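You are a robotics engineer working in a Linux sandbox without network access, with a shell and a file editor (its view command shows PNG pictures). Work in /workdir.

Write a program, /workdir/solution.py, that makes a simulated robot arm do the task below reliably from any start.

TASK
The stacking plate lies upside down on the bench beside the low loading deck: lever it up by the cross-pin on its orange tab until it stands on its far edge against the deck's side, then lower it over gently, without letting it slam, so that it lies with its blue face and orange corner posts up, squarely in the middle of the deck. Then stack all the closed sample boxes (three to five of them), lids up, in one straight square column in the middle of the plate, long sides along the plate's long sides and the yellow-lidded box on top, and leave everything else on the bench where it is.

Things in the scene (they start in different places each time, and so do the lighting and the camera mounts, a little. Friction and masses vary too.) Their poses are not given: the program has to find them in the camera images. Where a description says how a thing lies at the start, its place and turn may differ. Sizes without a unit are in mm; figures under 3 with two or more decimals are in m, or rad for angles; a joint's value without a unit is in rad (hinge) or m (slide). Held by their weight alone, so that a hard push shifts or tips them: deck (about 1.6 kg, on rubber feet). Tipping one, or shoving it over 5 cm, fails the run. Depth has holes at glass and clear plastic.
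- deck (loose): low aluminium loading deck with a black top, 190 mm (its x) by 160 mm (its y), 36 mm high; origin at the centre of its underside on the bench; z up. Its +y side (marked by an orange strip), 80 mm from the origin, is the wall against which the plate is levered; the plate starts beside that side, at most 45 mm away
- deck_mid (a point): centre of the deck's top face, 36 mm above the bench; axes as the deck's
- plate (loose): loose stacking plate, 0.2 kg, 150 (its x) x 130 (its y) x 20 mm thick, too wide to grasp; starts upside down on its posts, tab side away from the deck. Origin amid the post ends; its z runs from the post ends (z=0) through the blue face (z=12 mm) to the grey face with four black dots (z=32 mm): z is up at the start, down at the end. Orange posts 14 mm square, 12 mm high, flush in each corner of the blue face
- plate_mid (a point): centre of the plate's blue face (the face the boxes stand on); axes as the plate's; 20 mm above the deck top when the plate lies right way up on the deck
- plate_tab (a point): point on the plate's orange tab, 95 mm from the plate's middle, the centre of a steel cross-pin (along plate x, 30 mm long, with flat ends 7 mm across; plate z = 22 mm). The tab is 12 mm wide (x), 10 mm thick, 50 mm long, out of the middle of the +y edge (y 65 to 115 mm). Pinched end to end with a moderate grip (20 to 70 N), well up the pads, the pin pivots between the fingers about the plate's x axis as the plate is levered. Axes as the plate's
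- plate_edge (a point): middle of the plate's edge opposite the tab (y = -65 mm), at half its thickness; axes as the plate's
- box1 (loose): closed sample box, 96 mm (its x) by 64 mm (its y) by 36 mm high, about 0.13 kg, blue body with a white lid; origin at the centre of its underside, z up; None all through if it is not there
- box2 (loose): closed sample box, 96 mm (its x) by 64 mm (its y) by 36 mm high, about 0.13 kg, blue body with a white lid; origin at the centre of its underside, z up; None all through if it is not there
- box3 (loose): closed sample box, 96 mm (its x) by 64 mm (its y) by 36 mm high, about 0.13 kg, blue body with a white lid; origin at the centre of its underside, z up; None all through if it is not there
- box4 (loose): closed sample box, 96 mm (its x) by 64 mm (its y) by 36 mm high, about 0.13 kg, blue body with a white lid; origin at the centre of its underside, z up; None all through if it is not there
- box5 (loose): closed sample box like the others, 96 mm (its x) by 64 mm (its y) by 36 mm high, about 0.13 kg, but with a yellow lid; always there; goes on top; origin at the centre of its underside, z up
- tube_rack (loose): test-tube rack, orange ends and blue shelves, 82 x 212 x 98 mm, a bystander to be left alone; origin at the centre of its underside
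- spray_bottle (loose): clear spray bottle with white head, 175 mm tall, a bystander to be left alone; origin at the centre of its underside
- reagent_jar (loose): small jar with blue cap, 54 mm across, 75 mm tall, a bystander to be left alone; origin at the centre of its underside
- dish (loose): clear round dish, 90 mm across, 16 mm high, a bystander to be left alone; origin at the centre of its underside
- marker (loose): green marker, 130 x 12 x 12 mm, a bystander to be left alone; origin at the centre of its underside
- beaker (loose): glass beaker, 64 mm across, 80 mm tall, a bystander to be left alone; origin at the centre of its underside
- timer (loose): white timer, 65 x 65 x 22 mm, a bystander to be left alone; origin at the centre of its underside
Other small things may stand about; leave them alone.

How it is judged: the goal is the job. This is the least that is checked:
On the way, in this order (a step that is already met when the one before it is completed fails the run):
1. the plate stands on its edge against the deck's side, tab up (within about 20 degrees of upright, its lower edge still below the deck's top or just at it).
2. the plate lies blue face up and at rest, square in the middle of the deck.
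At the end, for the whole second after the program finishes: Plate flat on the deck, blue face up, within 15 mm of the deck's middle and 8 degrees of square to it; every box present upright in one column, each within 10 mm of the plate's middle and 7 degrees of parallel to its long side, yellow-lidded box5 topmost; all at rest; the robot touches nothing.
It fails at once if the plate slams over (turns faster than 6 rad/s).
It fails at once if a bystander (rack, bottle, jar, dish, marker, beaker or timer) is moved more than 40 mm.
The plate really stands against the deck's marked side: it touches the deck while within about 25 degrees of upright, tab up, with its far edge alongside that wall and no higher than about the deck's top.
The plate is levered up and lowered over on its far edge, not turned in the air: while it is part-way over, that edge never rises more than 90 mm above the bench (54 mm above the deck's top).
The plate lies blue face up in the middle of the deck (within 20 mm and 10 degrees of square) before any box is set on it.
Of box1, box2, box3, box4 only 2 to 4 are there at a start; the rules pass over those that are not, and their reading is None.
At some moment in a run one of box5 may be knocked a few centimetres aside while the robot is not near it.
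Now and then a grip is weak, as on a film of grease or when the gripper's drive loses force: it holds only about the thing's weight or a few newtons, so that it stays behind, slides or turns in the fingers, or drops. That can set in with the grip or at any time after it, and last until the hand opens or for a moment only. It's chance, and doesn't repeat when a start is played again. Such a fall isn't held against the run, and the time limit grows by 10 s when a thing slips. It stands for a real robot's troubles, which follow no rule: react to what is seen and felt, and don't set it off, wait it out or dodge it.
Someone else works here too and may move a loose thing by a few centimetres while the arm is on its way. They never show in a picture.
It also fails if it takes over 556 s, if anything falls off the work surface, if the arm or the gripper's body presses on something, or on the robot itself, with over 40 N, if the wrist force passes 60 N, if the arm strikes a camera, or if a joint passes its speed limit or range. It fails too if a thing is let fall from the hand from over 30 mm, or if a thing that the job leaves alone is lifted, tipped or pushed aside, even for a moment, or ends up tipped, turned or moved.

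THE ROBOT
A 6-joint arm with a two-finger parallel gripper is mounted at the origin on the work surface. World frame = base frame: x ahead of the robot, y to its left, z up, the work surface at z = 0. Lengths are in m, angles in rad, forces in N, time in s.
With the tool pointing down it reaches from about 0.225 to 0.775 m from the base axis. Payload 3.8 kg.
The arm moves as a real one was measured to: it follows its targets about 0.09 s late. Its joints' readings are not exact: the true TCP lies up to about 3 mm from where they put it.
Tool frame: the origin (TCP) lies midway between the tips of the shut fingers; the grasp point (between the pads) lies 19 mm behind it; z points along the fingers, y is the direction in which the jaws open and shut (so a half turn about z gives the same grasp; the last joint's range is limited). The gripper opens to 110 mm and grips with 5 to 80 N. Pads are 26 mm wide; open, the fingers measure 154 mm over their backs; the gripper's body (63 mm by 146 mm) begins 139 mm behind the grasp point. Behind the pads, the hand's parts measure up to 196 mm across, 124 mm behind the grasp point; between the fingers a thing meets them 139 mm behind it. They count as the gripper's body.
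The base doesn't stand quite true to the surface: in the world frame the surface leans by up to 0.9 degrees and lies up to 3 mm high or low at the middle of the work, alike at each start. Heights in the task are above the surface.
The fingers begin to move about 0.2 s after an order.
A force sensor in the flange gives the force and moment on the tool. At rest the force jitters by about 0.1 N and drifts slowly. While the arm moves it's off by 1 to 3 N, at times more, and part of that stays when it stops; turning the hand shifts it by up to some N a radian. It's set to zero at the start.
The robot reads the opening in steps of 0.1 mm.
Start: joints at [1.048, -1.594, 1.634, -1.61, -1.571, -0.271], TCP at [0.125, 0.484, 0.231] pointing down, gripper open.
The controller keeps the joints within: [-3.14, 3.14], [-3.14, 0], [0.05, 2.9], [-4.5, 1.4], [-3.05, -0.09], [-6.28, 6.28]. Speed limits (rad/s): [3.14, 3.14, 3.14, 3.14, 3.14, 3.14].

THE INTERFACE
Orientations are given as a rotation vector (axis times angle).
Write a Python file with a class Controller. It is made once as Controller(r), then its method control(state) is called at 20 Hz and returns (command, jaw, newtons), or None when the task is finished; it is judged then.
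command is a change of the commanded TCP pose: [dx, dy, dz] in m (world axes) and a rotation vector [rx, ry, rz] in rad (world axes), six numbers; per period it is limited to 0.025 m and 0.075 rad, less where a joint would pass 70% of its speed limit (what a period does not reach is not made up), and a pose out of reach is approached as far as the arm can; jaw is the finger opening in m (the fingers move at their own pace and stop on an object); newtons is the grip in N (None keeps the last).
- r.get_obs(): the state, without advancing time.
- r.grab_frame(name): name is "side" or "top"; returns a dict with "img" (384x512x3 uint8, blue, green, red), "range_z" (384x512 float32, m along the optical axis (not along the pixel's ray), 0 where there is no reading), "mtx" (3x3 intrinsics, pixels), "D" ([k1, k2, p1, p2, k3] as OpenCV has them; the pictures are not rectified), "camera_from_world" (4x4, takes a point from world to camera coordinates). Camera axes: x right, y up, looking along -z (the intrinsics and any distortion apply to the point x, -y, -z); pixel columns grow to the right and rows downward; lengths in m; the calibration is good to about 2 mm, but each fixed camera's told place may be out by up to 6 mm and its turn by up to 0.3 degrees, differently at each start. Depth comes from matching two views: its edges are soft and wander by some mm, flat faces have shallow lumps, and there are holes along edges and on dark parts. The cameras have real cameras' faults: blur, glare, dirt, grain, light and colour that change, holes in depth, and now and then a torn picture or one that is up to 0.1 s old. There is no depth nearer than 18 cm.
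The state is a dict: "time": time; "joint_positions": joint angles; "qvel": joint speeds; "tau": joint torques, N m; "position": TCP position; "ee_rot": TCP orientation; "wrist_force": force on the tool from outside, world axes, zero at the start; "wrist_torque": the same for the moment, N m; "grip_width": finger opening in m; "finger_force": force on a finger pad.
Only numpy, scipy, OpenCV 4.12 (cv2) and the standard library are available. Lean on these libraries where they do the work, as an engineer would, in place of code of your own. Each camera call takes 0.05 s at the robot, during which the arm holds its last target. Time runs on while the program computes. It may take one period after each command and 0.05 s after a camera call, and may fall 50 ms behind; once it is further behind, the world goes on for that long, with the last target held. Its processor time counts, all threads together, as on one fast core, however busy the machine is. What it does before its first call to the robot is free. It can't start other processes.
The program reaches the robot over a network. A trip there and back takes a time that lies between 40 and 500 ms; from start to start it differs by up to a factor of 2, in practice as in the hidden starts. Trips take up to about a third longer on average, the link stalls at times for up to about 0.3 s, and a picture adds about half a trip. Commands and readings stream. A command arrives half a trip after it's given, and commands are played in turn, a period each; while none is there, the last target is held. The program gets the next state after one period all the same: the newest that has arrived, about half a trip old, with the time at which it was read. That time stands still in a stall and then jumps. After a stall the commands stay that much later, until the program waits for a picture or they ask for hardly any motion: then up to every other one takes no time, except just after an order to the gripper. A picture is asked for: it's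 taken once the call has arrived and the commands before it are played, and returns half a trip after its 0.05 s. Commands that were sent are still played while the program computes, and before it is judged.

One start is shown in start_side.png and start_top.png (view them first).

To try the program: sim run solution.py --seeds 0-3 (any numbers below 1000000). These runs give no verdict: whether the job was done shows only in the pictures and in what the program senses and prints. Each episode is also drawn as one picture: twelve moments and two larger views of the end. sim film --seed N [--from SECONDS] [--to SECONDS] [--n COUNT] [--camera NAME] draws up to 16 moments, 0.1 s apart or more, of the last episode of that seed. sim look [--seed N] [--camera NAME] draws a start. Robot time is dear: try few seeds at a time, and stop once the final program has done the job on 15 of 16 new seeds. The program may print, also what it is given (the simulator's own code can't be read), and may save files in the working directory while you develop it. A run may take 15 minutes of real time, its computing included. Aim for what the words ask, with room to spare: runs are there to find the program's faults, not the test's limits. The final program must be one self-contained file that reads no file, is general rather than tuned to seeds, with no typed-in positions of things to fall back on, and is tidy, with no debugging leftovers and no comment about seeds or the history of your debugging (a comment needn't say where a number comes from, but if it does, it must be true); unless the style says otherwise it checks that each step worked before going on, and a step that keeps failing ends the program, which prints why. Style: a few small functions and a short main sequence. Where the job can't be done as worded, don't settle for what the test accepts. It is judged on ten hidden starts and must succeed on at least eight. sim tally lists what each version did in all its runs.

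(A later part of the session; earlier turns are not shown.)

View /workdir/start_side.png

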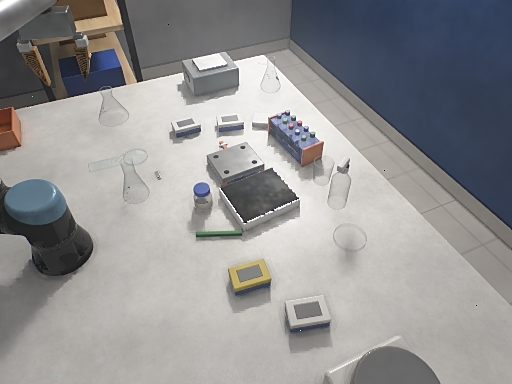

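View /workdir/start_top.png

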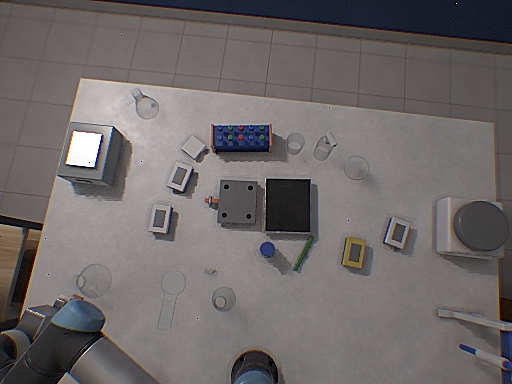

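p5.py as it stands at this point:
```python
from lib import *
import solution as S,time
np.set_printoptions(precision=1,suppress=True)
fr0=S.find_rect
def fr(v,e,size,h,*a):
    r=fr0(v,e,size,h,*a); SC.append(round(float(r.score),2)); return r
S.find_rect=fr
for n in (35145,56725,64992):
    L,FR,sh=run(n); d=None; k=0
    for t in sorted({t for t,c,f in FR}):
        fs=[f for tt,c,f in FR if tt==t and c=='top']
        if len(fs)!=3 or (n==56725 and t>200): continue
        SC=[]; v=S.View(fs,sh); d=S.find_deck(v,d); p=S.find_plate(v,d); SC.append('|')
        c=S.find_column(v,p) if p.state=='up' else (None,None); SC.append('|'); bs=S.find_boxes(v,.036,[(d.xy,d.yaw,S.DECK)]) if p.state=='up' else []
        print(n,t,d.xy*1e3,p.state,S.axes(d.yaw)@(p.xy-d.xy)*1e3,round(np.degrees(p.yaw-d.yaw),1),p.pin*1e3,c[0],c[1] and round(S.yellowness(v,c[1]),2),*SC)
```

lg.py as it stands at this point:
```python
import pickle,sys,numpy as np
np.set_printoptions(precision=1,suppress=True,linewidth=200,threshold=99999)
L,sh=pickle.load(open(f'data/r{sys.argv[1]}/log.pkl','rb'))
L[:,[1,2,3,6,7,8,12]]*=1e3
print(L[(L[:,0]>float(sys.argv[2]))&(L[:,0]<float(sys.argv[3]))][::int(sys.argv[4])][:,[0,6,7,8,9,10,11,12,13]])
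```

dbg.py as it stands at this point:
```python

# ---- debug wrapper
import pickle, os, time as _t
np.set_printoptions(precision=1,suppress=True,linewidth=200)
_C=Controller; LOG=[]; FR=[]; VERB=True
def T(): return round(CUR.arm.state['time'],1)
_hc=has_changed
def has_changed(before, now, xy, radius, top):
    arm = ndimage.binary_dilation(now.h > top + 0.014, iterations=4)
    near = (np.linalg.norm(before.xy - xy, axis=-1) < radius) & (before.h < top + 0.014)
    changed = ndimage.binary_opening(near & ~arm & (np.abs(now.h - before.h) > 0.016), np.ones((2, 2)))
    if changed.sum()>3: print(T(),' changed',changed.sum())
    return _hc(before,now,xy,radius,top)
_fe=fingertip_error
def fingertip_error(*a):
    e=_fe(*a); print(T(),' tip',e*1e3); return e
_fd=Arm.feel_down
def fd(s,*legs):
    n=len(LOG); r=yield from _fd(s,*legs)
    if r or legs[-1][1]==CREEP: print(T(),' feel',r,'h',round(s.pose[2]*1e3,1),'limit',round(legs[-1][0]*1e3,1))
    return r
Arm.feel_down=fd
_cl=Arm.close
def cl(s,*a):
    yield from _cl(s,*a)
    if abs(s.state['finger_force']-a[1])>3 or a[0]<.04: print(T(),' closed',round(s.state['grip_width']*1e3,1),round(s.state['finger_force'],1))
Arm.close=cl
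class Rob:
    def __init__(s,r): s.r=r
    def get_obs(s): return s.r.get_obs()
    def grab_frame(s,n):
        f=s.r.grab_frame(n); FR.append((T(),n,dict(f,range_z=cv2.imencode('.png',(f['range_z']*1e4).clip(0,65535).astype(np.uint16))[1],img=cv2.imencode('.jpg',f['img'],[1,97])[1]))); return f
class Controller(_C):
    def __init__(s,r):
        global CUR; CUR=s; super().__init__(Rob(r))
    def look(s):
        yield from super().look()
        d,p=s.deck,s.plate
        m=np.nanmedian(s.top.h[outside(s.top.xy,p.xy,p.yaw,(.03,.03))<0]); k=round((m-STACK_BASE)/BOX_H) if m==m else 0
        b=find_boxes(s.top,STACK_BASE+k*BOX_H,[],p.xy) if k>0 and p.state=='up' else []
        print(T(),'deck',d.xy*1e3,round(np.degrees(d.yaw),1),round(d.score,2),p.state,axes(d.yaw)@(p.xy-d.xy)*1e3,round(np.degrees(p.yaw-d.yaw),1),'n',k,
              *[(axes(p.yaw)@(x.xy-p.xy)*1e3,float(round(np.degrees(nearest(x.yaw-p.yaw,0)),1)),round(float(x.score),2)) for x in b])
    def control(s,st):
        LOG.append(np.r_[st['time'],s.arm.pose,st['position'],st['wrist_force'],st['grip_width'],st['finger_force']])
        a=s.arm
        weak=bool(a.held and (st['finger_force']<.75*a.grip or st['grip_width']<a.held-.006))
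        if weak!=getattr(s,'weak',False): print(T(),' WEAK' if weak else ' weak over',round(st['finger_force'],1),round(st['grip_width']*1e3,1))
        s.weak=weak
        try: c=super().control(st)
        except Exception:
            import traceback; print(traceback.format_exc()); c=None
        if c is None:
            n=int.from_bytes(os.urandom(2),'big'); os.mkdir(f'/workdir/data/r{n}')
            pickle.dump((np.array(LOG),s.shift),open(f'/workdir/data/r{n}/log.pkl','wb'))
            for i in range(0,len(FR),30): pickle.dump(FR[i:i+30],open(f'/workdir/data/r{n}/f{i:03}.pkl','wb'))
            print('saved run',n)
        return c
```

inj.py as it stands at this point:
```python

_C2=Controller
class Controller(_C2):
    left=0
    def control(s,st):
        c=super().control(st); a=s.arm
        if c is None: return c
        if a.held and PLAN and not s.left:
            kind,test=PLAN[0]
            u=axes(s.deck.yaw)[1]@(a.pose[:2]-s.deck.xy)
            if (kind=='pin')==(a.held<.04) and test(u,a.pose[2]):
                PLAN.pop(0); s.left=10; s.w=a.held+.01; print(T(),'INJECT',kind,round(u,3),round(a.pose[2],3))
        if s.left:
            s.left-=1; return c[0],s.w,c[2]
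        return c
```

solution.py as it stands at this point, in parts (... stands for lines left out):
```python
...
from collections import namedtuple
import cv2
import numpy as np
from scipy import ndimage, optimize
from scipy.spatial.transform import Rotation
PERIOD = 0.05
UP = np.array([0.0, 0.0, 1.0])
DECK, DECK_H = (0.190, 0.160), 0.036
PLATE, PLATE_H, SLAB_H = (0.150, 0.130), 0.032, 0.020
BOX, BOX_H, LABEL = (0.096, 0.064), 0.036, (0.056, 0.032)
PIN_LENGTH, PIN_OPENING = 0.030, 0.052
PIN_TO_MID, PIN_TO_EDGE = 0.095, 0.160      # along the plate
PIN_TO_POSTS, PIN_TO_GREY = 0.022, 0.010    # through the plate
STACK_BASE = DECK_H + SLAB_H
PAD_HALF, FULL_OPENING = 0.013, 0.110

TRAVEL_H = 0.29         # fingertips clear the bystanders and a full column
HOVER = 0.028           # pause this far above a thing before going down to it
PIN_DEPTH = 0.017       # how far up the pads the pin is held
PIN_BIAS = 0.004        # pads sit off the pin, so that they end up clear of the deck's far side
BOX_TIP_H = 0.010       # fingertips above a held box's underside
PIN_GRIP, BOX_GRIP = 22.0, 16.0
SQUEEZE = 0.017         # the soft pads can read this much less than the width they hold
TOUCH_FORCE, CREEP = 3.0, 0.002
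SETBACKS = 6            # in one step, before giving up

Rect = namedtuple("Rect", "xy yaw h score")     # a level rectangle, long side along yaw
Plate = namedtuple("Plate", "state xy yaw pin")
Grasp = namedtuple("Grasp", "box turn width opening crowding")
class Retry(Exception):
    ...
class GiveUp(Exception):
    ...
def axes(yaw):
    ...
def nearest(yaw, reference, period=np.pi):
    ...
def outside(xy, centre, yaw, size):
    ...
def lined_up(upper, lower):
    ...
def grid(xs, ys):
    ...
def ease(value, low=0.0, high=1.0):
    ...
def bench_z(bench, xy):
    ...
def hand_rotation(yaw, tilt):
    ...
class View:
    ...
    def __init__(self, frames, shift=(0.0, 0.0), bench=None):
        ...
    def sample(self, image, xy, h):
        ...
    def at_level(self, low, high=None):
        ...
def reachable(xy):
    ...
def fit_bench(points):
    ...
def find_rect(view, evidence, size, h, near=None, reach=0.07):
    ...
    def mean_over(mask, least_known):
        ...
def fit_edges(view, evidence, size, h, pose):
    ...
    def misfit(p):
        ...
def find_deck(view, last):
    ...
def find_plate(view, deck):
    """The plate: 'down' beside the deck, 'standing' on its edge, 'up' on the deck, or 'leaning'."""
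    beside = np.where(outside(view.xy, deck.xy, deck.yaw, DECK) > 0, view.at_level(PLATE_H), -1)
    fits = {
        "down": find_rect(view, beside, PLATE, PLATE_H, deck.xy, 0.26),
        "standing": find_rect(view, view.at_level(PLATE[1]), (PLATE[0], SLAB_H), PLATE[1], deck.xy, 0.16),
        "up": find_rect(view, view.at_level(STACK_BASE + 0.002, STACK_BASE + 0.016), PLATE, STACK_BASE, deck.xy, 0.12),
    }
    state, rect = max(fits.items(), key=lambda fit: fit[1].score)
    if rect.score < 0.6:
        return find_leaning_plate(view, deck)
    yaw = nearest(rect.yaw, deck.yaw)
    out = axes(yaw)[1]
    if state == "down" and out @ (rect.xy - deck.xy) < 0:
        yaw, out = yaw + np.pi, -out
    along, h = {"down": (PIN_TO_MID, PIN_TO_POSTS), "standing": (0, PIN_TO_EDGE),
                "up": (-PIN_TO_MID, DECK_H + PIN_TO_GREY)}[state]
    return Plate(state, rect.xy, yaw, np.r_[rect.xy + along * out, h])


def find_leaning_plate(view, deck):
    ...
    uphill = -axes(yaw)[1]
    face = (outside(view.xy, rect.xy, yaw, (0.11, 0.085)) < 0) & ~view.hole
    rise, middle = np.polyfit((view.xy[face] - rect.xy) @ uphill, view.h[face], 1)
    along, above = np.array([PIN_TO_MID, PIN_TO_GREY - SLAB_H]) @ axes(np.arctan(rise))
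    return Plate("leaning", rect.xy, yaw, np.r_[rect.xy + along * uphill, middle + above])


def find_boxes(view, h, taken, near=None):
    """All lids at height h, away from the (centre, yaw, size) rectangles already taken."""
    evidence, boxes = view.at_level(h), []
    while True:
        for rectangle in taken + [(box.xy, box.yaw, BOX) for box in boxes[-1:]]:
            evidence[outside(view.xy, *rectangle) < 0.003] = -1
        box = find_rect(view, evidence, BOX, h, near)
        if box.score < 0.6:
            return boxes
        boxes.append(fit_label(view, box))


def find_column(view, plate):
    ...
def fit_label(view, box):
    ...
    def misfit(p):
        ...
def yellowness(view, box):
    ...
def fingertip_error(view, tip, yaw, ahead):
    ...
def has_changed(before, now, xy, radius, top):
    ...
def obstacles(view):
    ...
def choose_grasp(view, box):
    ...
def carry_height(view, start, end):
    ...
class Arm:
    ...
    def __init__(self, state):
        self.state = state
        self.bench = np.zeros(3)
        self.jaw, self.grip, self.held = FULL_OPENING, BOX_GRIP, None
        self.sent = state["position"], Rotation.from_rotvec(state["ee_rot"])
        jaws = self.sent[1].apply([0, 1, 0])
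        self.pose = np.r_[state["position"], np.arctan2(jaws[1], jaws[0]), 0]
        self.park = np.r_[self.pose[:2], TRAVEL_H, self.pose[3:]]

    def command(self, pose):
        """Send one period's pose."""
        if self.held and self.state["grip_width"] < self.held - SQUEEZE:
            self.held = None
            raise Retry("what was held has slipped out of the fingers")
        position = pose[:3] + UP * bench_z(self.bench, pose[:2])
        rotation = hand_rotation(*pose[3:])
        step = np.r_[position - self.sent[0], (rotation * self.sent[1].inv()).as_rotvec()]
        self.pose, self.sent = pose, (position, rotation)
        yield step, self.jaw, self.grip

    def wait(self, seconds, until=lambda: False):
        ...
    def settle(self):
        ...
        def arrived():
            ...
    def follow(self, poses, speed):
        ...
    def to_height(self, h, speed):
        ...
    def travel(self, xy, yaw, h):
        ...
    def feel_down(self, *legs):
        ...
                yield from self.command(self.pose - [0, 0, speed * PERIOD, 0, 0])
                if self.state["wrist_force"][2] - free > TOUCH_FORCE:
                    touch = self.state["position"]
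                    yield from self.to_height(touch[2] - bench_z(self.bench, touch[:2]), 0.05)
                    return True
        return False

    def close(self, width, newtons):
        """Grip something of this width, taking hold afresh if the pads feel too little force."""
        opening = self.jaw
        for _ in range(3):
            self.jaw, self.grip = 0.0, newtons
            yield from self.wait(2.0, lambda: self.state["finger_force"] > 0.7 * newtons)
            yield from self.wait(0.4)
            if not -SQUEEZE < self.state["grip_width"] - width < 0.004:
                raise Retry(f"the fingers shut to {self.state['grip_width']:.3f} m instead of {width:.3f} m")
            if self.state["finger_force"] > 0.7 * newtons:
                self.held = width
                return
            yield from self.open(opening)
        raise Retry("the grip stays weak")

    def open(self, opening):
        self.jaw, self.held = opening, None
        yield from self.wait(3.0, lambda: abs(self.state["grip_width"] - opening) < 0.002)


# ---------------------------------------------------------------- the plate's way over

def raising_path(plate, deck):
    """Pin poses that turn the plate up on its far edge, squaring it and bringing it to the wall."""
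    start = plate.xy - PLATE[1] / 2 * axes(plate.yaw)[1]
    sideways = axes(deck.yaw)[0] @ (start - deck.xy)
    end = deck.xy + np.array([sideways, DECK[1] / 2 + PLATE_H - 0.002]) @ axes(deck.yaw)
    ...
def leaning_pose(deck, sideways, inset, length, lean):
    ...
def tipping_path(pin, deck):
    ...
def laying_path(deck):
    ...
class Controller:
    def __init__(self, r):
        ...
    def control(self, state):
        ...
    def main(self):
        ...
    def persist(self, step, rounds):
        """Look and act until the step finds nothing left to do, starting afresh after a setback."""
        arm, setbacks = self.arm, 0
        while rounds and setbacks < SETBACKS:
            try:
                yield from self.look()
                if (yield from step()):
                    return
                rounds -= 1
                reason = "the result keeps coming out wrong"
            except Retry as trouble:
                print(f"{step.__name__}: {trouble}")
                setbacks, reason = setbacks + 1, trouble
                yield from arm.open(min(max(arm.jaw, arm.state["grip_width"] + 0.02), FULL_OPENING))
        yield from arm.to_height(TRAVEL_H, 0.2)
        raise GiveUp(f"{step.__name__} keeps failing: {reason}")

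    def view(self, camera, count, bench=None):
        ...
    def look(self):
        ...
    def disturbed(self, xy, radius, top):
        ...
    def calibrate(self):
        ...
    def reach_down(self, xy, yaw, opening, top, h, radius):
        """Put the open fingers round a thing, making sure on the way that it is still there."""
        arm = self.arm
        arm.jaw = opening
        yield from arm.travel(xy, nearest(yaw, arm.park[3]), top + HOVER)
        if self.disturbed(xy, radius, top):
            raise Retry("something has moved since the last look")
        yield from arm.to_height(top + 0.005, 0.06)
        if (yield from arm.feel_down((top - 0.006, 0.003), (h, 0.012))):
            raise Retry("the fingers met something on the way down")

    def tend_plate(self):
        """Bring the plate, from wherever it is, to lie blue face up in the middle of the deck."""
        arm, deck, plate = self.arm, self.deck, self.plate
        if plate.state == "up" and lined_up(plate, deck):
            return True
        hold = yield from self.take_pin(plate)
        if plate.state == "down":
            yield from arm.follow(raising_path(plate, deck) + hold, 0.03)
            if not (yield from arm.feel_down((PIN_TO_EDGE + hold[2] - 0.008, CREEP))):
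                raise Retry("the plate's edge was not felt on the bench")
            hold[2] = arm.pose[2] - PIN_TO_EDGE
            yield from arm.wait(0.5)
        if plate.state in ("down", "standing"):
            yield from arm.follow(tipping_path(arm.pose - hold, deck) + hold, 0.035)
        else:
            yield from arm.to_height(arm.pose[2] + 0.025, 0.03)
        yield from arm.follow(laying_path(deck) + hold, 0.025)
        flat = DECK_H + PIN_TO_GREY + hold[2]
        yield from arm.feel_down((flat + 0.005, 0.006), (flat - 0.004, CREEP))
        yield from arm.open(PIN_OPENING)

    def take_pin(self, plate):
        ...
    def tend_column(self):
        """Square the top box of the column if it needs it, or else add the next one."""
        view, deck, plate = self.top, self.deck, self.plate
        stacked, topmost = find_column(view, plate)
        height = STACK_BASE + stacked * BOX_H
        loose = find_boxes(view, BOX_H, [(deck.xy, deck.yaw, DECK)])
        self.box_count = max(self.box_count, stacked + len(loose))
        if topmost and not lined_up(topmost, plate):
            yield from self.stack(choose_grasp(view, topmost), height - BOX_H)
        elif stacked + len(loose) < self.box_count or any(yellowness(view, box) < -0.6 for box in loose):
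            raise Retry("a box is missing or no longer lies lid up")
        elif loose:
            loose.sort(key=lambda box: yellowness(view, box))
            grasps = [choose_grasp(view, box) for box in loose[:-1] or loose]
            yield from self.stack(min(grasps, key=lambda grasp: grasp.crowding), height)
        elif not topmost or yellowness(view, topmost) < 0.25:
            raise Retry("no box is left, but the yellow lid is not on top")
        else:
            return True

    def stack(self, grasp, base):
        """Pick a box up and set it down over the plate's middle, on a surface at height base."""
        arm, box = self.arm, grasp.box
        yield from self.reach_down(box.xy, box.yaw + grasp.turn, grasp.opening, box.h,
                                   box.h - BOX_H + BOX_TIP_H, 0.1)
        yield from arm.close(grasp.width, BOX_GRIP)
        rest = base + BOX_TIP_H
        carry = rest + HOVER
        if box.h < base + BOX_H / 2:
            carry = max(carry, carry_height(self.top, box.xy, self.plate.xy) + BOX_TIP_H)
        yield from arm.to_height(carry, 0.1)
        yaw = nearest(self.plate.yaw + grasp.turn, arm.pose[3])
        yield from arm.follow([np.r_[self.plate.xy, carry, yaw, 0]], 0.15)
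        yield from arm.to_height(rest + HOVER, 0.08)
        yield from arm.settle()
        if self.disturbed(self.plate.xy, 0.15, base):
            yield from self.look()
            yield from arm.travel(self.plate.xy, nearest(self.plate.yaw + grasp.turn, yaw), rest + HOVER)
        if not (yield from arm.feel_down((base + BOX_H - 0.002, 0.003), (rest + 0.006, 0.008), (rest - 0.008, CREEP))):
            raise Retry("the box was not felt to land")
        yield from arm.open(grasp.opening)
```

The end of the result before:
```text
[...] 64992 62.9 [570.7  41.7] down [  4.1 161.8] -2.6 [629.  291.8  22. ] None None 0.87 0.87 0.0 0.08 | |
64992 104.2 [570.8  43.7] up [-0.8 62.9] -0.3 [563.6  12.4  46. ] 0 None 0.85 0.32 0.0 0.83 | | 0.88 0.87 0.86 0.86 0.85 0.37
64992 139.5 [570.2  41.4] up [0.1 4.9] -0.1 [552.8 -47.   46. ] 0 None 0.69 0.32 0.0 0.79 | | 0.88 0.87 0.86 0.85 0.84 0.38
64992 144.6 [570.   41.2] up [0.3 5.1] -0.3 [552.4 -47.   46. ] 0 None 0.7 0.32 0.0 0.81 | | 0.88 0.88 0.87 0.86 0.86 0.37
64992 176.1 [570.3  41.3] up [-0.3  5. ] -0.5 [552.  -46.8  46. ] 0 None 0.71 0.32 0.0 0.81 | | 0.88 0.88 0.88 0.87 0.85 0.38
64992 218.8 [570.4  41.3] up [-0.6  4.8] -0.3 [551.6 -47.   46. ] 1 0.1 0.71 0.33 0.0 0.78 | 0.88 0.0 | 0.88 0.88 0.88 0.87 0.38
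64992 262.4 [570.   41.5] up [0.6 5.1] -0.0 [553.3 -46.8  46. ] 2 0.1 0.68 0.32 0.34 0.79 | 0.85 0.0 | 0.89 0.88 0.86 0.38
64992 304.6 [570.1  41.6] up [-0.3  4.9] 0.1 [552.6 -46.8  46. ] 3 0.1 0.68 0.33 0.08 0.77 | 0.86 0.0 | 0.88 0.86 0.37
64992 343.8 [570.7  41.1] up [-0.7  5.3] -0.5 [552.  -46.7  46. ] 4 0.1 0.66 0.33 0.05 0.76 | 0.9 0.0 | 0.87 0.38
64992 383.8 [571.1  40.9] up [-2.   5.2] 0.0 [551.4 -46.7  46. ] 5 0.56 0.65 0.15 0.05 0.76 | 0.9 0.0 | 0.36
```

```bash
cd /workdir; python3 - <<'E'
s=open('solution.py').read()
a=s.index('    state, rect = max(fits.items()'); b=s.index('def find_boxes(')
s=s[:a]+'''    if all(rect.score < 0.7 for rect in fits.values()):
        fits["leaning"] = find_ramp(view, deck)
    state, rect = max(fits.items(), key=lambda fit: fit[1].score)
    if rect.score < 0.45:
        raise Retry("the plate is not to be seen")
    yaw = nearest(rect.yaw, deck.yaw)
    if state == "down" and axes(yaw)[1] @ (rect.xy - deck.xy) < 0:
        yaw += np.pi
    out = axes(yaw)[1]
    if state == "leaning":
        face = (outside(view.xy, rect.xy, yaw, (0.11, 0.085)) < 0) & ~view.hole
        rise, middle = np.polyfit((view.xy[face] - rect.xy) @ out, view.h[face], 1)
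        along, h = [0, middle] + np.array([-PIN_TO_MID, PIN_TO_GREY - SLAB_H]) @ axes(np.arctan(rise))
    else:
        along, h = {"down": (PIN_TO_MID, PIN_TO_POSTS), "standing": (0, PIN_TO_EDGE),
                    "up": (-PIN_TO_MID, DECK_H + PIN_TO_GREY)}[state]
    return Plate(state, rect.xy, yaw, np.r_[rect.xy + along * out, h])


def find_ramp(view, deck):
    """The blue face as a fall can leave it, sloping from the bench up over the deck's edge."""
    from_wall = (view.xy - deck.xy) @ axes(deck.yaw)[1] - DECK[1] / 2
    fits = []
    for slope in np.arange(0.28, 0.6, 0.06):
        face = view.at_level(DECK_H + SLAB_H / np.cos(slope) - from_wall * np.tan(slope))
        middle = PLATE[1] / 2 * np.sin(slope) + SLAB_H * np.cos(slope)
        fits.append(find_rect(view, face, (PLATE[0], PLATE[1] * np.cos(slope)), middle, deck.xy, 0.16))
    return max(fits, key=lambda fit: fit.score)


'''+s[b:]
s=s.replace('''        stacked, topmost = find_column(view, plate)
''','''        if plate.state != "up":
            raise Retry("the plate is no longer seen flat on the deck")
        stacked, topmost = find_column(view, plate)
''')
open('solution.py','w').write(s)
E
python3 p5.py | sed -n 3,4p
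cat > stop.py <<'E'

def _stop(self):
    raise GiveUp('plate test over')
    yield
_C.tend_column=_stop
E
cat > stand.py <<'E'

_tp=tipping_path; ONCE=[1]
def tipping_path(*a):
    if ONCE: ONCE.pop(); raise Retry('let go while standing')
    return _tp(*a)
E
cat > soft.py <<'E'

_tk=_C.take_pin
def tk(self,plate):
    hold=yield from _tk(self,plate); a=self.arm
    for F in (65,40,65,40,70,70,50):
        if a.state['grip_width']<.02: break
        yield from a.open(.046); a.jaw,a.grip=0,F; yield from a.wait(1.5); print(F,a.state['grip_width'])
        yield from a.open(.046); a.jaw,a.grip=0,22; yield from a.wait(1.5); print(22,a.state['grip_width'],a.state['finger_force'])
    a.held=.03
    return hold
_C.take_pin=tk
E
mk(){ (cat solution.py dbg.py inj.py stop.py $3; echo "PLAN=$2") > $1; }
mk devA.py "[('pin',lambda u,h:u<.06)]" stand.py
mk devB.py "[]" soft.py
(sim run devA.py --seeds 9 > oA.txt 2>&1 & sim run devB.py --seeds 11 > oB.txt 2>&1 & wait); cat oA.txt oB.txt
```

```text
35145 71.4 [570.  -65.4] leaning [12.8 82.5] 0.5 [583.9 -68.1  94.1] None None 0.87 0.3 0.01 0.46 0.57 0.65 0.71 0.74 0.7 0.62 | |
35145 76.7 [570.6 -66.5] leaning [12.1 83.4] 0.6 [583.8 -68.1  94.4] None None 0.86 0.36 0.12 0.45 0.55 0.63 0.69 0.72 0.7 0.63 | |
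seed 9: ran (174.7 s, 7.47 s of it while the program computed)
  peaks (forces smoothed over 0.04 s; joint_speed as a share of its limit): {'wrist_N': 10.51, 'joint_speed': 0.3}; upsets: ['box5 knocked at 53.3 s']
  printed:
    1.1 deck [578.3 -65.7] 6.4 0.92 down [  5.9 175.2] 4.9 n -1
    19.7  feel True h 34.0 limit 24.0
    22.4  tip [8.6 0.5]
    25.3  tip [7.8 1.4]
    33.2 deck [569.7 -66.3] 6.3 0.92 down [  5.8 174.5] 5.3 n -1
    50.3  closed 25.6 22.0
    62.3  feel True h 142.8 limit 134.9
    tend_plate: let go while standing
    68.4 deck [570.  -65.5] 6.1 0.9 standing [12.9 89.8] 1.6 n 2
    87.5  closed 25.6 22.0
    88.8 INJECT pin 0.059 0.146
    89.5  WEAK 7.3 27.4
    tend_plate: what was held has slipped out of the fingers
    90.1  weak over 0.0 3.5
    96.1 deck [570.1 -65.2] 5.8 0.83 leaning [14.4 84.3] 0.8 n 0
    114.9  closed 25.5 22.1
    125.1  feel True h 31.2 limit 24.9
    132.2 deck [569.7 -67.2] 6.5 0.76 up [1.1 7. ] -0.4 n 0
    150.0  closed 25.5 22.0
    158.2  feel True h 37.1 limit 33.3
    165.3 deck [569.8 -67.3] 6.2 0.77 up [-0.7  2.2] -0.2 n 0
    169.7 deck [569.7 -66.9] 6.4 0.78 up [-0.1  1.3] 0.1 n 0
    Stopped: plate test over
    saved run 38377
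seed 9 drawn, picture: /workdir/pics/film_21_9.png
1 run
seed 11: ran (125.39 s, 5.22 s of it while the program computed)
  peaks (forces smoothed over 0.04 s; joint_speed as a share of its limit): {'wrist_N': 14.66, 'joint_speed': 0.24}; upsets: ['box5 knocked at 30.2 s']
  printed:
    1.1 deck [ 506.6 -141. ] 350.5 0.89 down [  0.9 176.1] 3.1 n -1
    21.0  feel True h 33.8 limit 24.0
    23.9  tip [-4.2 -2.3]
    26.4  tip [-5.7 -2.1]
    35.0 deck [ 511.3 -138.9] 350.3 0.89 down [  1.3 176.2] 3.0 n -1
    55.7  closed 16.2 22.1
    55.7  WEAK 22.1 16.2
    67.7  feel True h 143.2 limit 134.9
    tend_plate: what was held has slipped out of the fingers
    67.8  weak over 28.5 12.2
    73.7 deck [ 510.8 -138.1] 350.5 0.82 standing [ 3.4 89.7] -0.3 n 2
    94.0  closed 16.4 21.8
    94.0  WEAK 21.8 16.4
    107.1  feel True h 29.3 limit 24.7
    107.1  weak over 28.1 12.4
    114.7 deck [ 511.1 -139. ] 350.6 0.74 up [-1.2 -0.2] -0.1 n 0
    119.7 deck [ 511.6 -139.3] 350.5 0.74 up [-1.2 -0.1] 0.1 n 0
    Stopped: plate test over
    saved run 29260
seed 11 drawn, picture: /workdir/pics/film_22_11.png
1 run
```

```bash
cd /workdir; python3 lg.py 29260 54 66 12; python3 lg.py 29260 66.8 68.6 2;  python3 lg.py 29260 94 106 12; python3 lg.py 29260 106.2 108 2
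```

```text
[[ 54.  552.9 125.    3.5   0.3  -0.1   0.4  26.1   5.2]
 [ 54.6 552.8 125.    3.5   0.2  -0.3   0.6  51.8   0. ]
 [ 55.1 552.8 125.    3.5   0.1  -0.4   0.6  52.    0. ]
 [ 55.7 553.  125.    3.7  -0.6  -0.3   4.1  16.2  22.1]
 [ 56.3 553.  125.    3.7  -0.8  -0.2   3.7  16.2  22.1]
 [ 57.  552.7 124.6   5.9   0.6  -0.   -0.2  16.6  21.7]
 [ 57.6 552.6 123.2  13.8  -0.1   0.5  -0.8  16.6  21.7]
 [ 58.1 552.3 120.5  25.2  -0.1   0.3  -0.9  16.6  21.7]
 [ 58.8 553.  113.4  44.2   0.6   0.5  -1.   16.6  21.7]
 [ 59.4 554.4 103.7  62.    0.1   0.4  -0.4  16.6  21.7]
 [ 60.  554.6  88.   83.7  -0.2  -0.4  -0.3  16.6  21.7]
 [ 60.6 551.8  69.2 103.2   0.9   0.8  -0.7  16.6  21.7]
 [ 61.2 548.3  49.1 118.5  -0.   -0.5  -0.6  16.5  21.9]
 [ 61.7 544.4  26.5 130.8  -0.7  -0.4  -0.9  16.4  22. ]
 [ 62.3 540.6   4.1 138.9   0.    0.5  -2.   16.3  22.1]
 [ 63.  536.6 -18.9 143.4  -0.4   0.3  -1.6  16.3  22.2]
 [ 63.6 533.6 -36.5 144.2   0.2   0.3  -1.8  16.2  22.3]
 [ 64.1 532.  -46.3 144.2   0.4   0.7  -1.8  16.2  22.4]
 [ 64.8 530.5 -55.  144.2  -0.6   0.5  -1.3  16.2  22.4]
 [ 65.4 530.2 -56.8 144.2  -0.2   0.4  -1.4  16.2  22.4]]
[[ 66.8 530.2 -56.8 142.1  -0.1   0.3  -1.2  16.2  22.4]
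 [ 67.  530.2 -56.8 141.9  -0.4   0.3  -0.6  16.1  22.5]
 [ 67.  530.2 -56.8 141.7  -0.1   0.3  -0.5  16.1  22.5]
 [ 67.2 530.2 -56.8 141.5  -0.5   0.5  -0.4  16.1  22.5]
 [ 67.3 530.2 -56.8 141.3  -0.7   0.6   0.7  16.1  22.6]
 [ 67.3 530.2 -56.8 141.3  -0.7   0.5   0.8  16.1  22.6]
 [ 67.4 530.2 -56.8 141.2  -0.8   0.9   1.4  15.9  22.7]
 [ 67.5 530.3 -56.8 141.   -1.6   0.7   3.1  15.8  22.9]
 [ 67.6 530.3 -56.8 140.8   0.1   0.7   0.7  14.7  24.6]
 [ 67.8 530.2 -56.8 140.3   0.2  -0.1  -1.   12.3  28.5]
 [ 67.8 530.2 -56.8 140.1   0.3  -0.2  -0.3  12.1  28.4]
 [ 68.  530.3 -56.8 139.9   0.9   0.2  -0.1  12.1  28.4]
 [ 68.  530.3 -56.8 139.9   0.8   0.2   0.3  12.1  28.3]
 [ 68.1 530.3 -56.8 139.8   0.7   0.1   0.5  12.1  28.3]
 [ 68.2 530.2 -56.8 140.6   0.    0.3  -1.1  12.1  28.4]
 [ 68.3 530.2 -56.8 141.    0.4   0.3  -1.5  12.1  28.4]
 [ 68.4 530.2 -56.8 141.    0.4   0.3  -1.4  12.1  28.4]
 [ 68.5 530.2 -56.8 141.    0.3   0.4  -1.7  15.2  14.8]]
[[  94.   528.4  -54.2  140.9   -1.1    0.1    3.4   16.4   21.8]
 [  94.5  528.4  -54.2  140.9   -1.1    0.4    3.2   16.4   21.8]
 [  95.2  527.7  -58.1  141.5    0.     0.5   -0.2   16.6   21.6]
 [  95.8  525.2  -72.2  143.2    0.3    0.1   -2.1   16.7   21.6]
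 [  96.4  521.4  -94.7  144.2    0.4    0.6   -2.2   16.7   21.6]
 [  97.   516.6 -123.6  141.6   -0.4    0.2   -0.7   16.6   21.6]
 [  97.6  511.  -152.5  132.7   -0.6    0.4   -1.3   16.6   21.8]
 [  98.2  505.4 -177.3  117.7    0.2    0.7   -0.5   16.6   21.7]
 [  98.8  501.6 -194.3  100.9    0.2    0.6   -0.3   16.5   22. ]
 [  99.4  499.8 -203.4   87.9    0.1    1.    -0.5   16.5   22. ]
 [ 100.   499.3 -206.1   83.2    0.1    1.3   -0.4   16.4   22.1]
 [ 100.6  498.2 -212.6   77.     0.4    0.3   -1.    16.4   22.2]
 [ 101.2  496.2 -225.3   65.    -0.4    0.6    0.3   16.3   22.2]
 [ 101.8  494.9 -232.5   49.1    0.4    0.8   -0.1   16.3   22.3]
 [ 102.4  494.7 -234.    40.5   -0.4    0.8   -0.2   16.3   22.3]
 [ 103.   494.7 -234.    40.5   -0.3    0.9   -0.2   16.3   22.3]
 [ 103.5  494.7 -234.2   38.1   -0.    -0.1    0.3   16.2   22.5]
 [ 104.2  494.6 -234.4   34.2   -0.5   -1.1   -0.    16.2   22.5]
 [ 104.7  494.7 -234.4   31.     0.2   -1.5    0.1   16.2   22.5]
 [ 105.4  494.7 -234.4   29.7   -0.1   -1.4    0.3   16.2   22.5]
 [ 106.   494.6 -234.4   28.4   -0.3   -1.3    0.1   16.1   22.6]]
[[ 106.2  494.7 -234.4   27.9   -0.4   -1.2    0.6   16.1   22.6]
 [ 106.3  494.7 -234.4   27.7   -0.1   -1.3    0.1   16.1   22.7]
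 [ 106.4  494.7 -234.4   27.5   -0.5   -1.2    0.3   16.1   22.7]
 [ 106.5  494.7 -234.4   27.3   -0.5   -1.5    0.3   16.1   22.7]
 [ 106.7  494.7 -234.4   27.1   -0.3   -1.5   -0.    16.1   22.7]
 [ 106.8  494.7 -234.4   26.9   -0.6   -1.3    2.    16.1   22.8]
 [ 106.9  494.7 -234.4   26.7   -1.1   -1.1    3.1   15.8   23. ]
 [ 106.9  494.7 -234.5   26.7   -0.9   -0.9    3.6   15.8   23. ]
 [ 107.1  494.8 -234.5   26.5   -1.3   -0.6    4.5   15.7   23.1]
 [ 107.2  494.7 -234.3   26.1   -0.2   -0.5   -0.1   12.4   28.1]
 [ 107.2  494.7 -234.3   26.1   -0.2   -0.5   -0.1   12.4   28.1]
 [ 107.2  494.6 -234.3   25.8   -0.1   -0.4    0.1   12.1   28.2]
 [ 107.4  494.6 -234.3   25.5   -0.1   -0.7    0.1   12.1   28.2]
 [ 107.5  494.6 -234.3   25.5    0.3   -0.7   -0.    12.1   28.1]
 [ 107.6  494.6 -234.3   25.8    0.1   -0.8   -0.5   12.1   28.2]
 [ 107.7  494.6 -234.2   26.4   -0.1   -0.8    0.    12.1   28.2]
 [ 107.8  494.7 -234.3   26.7    0.    -1.    -0.4   12.1   28.1]
 [ 107.9  494.7 -234.3   26.7   -0.4   -0.9    0.    16.8   13.9]]
```

```bash
cd /workdir; python3 - <<'E'
s=open('solution.py').read()
def rep(a,b):
    global s
    assert a in s,a
    s=s.replace(a,b)
a=s.index('    def close(self'); b=s.index('    def open(self')
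s=s[:a]+'''    def empty(self):
        """Whether the fingers have reached their order without meeting anything."""
        return self.state["finger_force"] < 0.5 and self.state["grip_width"] < self.jaw + 0.002

    def close(self, width, newtons):
        """Grip something of this width, taking hold afresh if the pads feel too little force."""
        def firm():
            return self.state["finger_force"] > 0.6 * newtons

        opening = self.jaw
        for _ in range(3):
            self.jaw, self.grip = width - SQUEEZE, newtons
            yield from self.wait(2.0, firm)
            yield from self.wait(0.4)
            if self.empty() or self.state["grip_width"] > width + 0.004:
                raise Retry(f"the fingers shut to {self.state['grip_width']:.3f} m instead of {width:.3f} m")
            if firm():
                self.holding = True
                return
            print("The grip is weak: taking hold again.")
            yield from self.open(opening)
        raise Retry("the grip stays weak")

'''+s[b:]
rep('''        if self.held and self.state["grip_width"] < self.held - SQUEEZE:
            self.held = None
''','''        if self.holding and self.empty():
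''')
rep("self.jaw, self.held = opening, None","self.jaw, self.holding = opening, False")
rep("self.jaw, self.grip, self.held = FULL_OPENING, BOX_GRIP, None","self.jaw, self.grip, self.holding = FULL_OPENING, BOX_GRIP, False")
rep("SQUEEZE = 0.017         # the soft pads can read this much less than the width they hold","SQUEEZE = 0.010         # the most that the soft pads are pressed into what they hold")
rep('''min(max(arm.jaw, arm.state["grip_width"] + 0.02), FULL_OPENING)''','''arm.opening''')
rep('''        opening = self.jaw
        for _ in range(3):''','''        for _ in range(3):''')
rep("yield from self.open(opening)\n","yield from self.open()\n")
a=s.index('    def open(self'); b=s.index('# ---------------------------------------------------------------- the plate')
s=s[:a]+'''    def open(self):
        self.jaw, self.holding = self.opening, False
        yield from self.wait(3.0, lambda: abs(self.state["grip_width"] - self.opening) < 0.002)


'''+s[b:]
rep("self.jaw, self.grip, self.holding = FULL_OPENING, BOX_GRIP, False","self.jaw = self.opening = FULL_OPENING\n        self.grip, self.holding = BOX_GRIP, False")
rep("        arm.jaw = opening\n","        arm.jaw = arm.opening = opening\n")
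for x in ("arm.open(arm.opening)","arm.open(PIN_OPENING)","arm.open(grasp.opening)"): rep(x,"arm.open()")
open('solution.py','w').write(s)
d=open('dbg.py').read()
d=d.replace("a.held and (st['finger_force']<.75*a.grip or st['grip_width']<a.held-.006)","a.holding and (st['finger_force']<.75*a.grip or st['grip_width']<a.jaw+.004)")
open('dbg.py','w').write(d)
d=open('inj.py').read()
d=d.replace("a.held and","a.holding and").replace("a.held<.04","a.jaw<.04").replace("a.held+.01","a.jaw+.02")
open('inj.py','w').write(d)
E
cat > soft.py <<'E'

_tk=_C.take_pin
def tk(self,plate):
    hold=yield from _tk(self,plate); a=self.arm
    for F in range(25):
        if a.state['grip_width']<.0225: break
        yield from a.open(); yield from a.close(.03,22)
    return hold
_C.take_pin=tk
E
mk(){ (cat solution.py dbg.py inj.py stop.py $3; echo "PLAN=$2") > $1; }
mk devB.py "[]" soft.py; sim run devB.py --seeds 11-12
```

```text
seed 11: ran (121.91 s, 3.75 s of it while the program computed)
  peaks (forces smoothed over 0.04 s; joint_speed as a share of its limit): {'wrist_N': 15.52, 'joint_speed': 0.24}; upsets: ['box5 knocked at 30.2 s']
  printed:
    1.1 deck [ 506.6 -141. ] 350.5 0.89 down [  0.9 176.1] 3.1 n -1
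    21.0  feel True h 33.7 limit 24.0
    23.8  tip [-4.3 -2.3]
    26.4  tip [-5.6 -2.1]
    35.0 deck [ 510.9 -139. ] 350.5 0.89 down [  2.1 176.5] 2.5 n -1
    53.5  closed 25.6 22.0
    55.8  closed 25.6 22.0
    58.1  closed 25.6 22.0
    60.4  closed 25.6 22.0
    62.7  closed 25.6 22.0
    65.1  closed 25.6 22.0
    67.3  closed 25.6 22.0
    69.7  closed 25.6 22.0
    71.9  closed 25.6 22.0
    74.2  closed 25.6 22.0
    76.5  closed 25.6 22.0
    78.7  closed 20.4 14.3
    78.7  WEAK 14.4 20.4
    89.9  feel True h 144.5 limit 134.9
    103.6  feel True h 30.6 limit 26.5
    103.6  weak over 15.0 20.4
    110.9 deck [ 510.6 -138.8] 350.0 0.72 up [1.7 0.1] -0.1 n 0
    116.1 deck [ 511.8 -138.8] 350.4 0.73 up [1.3 0.3] -0.8 n 0
    Stopped: plate test over
    saved run 63590
seed 12: ran (152.13 s, 3.66 s of it while the program computed)
  peaks (forces smoothed over 0.04 s; joint_speed as a share of its limit): {'wrist_N': 13.9, 'joint_speed': 0.26}; upsets: ['box5 knocked at 11.3 s']
  printed:
    1.2 deck [467.2 -88.4] 352.0 0.92 down [ -6.  160.1] -4.6 n -1
    20.6  feel True h 34.1 limit 24.0
    23.5  tip [0.6 0.9]
    26.1  tip [0.4 1. ]
    34.1 deck [467.1 -89. ] 352.0 0.91 down [ -6.2 159.4] -4.4 n -1
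    52.5  closed 25.6 22.0
    54.7  closed 25.6 22.0
    56.9  closed 25.6 22.0
    59.4  closed 25.6 22.0
    61.6  closed 25.6 22.0
    64.0  closed 25.6 22.0
    66.3  closed 25.6 22.0
    68.6  closed 25.6 22.0
    70.9  closed 25.6 22.0
    73.3  closed 25.6 22.0
    75.5  closed 25.6 22.0
    77.8  closed 25.6 22.0
    80.1  closed 25.6 22.0
    82.4  closed 25.6 22.0
    84.7  closed 25.6 22.0
    87.0  closed 25.6 22.0
    89.3  closed 25.6 22.0
    91.5  closed 25.6 22.0
    93.7  closed 25.6 22.0
    96.0  closed 25.6 22.0
    98.1  closed 25.6 22.0
    100.5  closed 25.6 22.0
    102.8  closed 25.6 22.0
    105.1  closed 25.6 22.0
    107.5  closed 25.6 22.0
    109.6  closed 25.6 22.0
    121.2  feel True h 143.5 limit 134.9
    134.5  feel True h 30.7 limit 25.5
    141.4 deck [467.1 -89.5] 351.9 0.73 up [-0.9  0.2] 0.4 n 0
    146.5 deck [467.1 -89.7] 351.8 0.71 up [-1.   0.7] 0.6 n 0
    Stopped: plate test over
    saved run 1608
seed 11 drawn, picture: /workdir/pics/film_24_11.png
seed 12 drawn, picture: /workdir/pics/film_24_12.png
2 run
```

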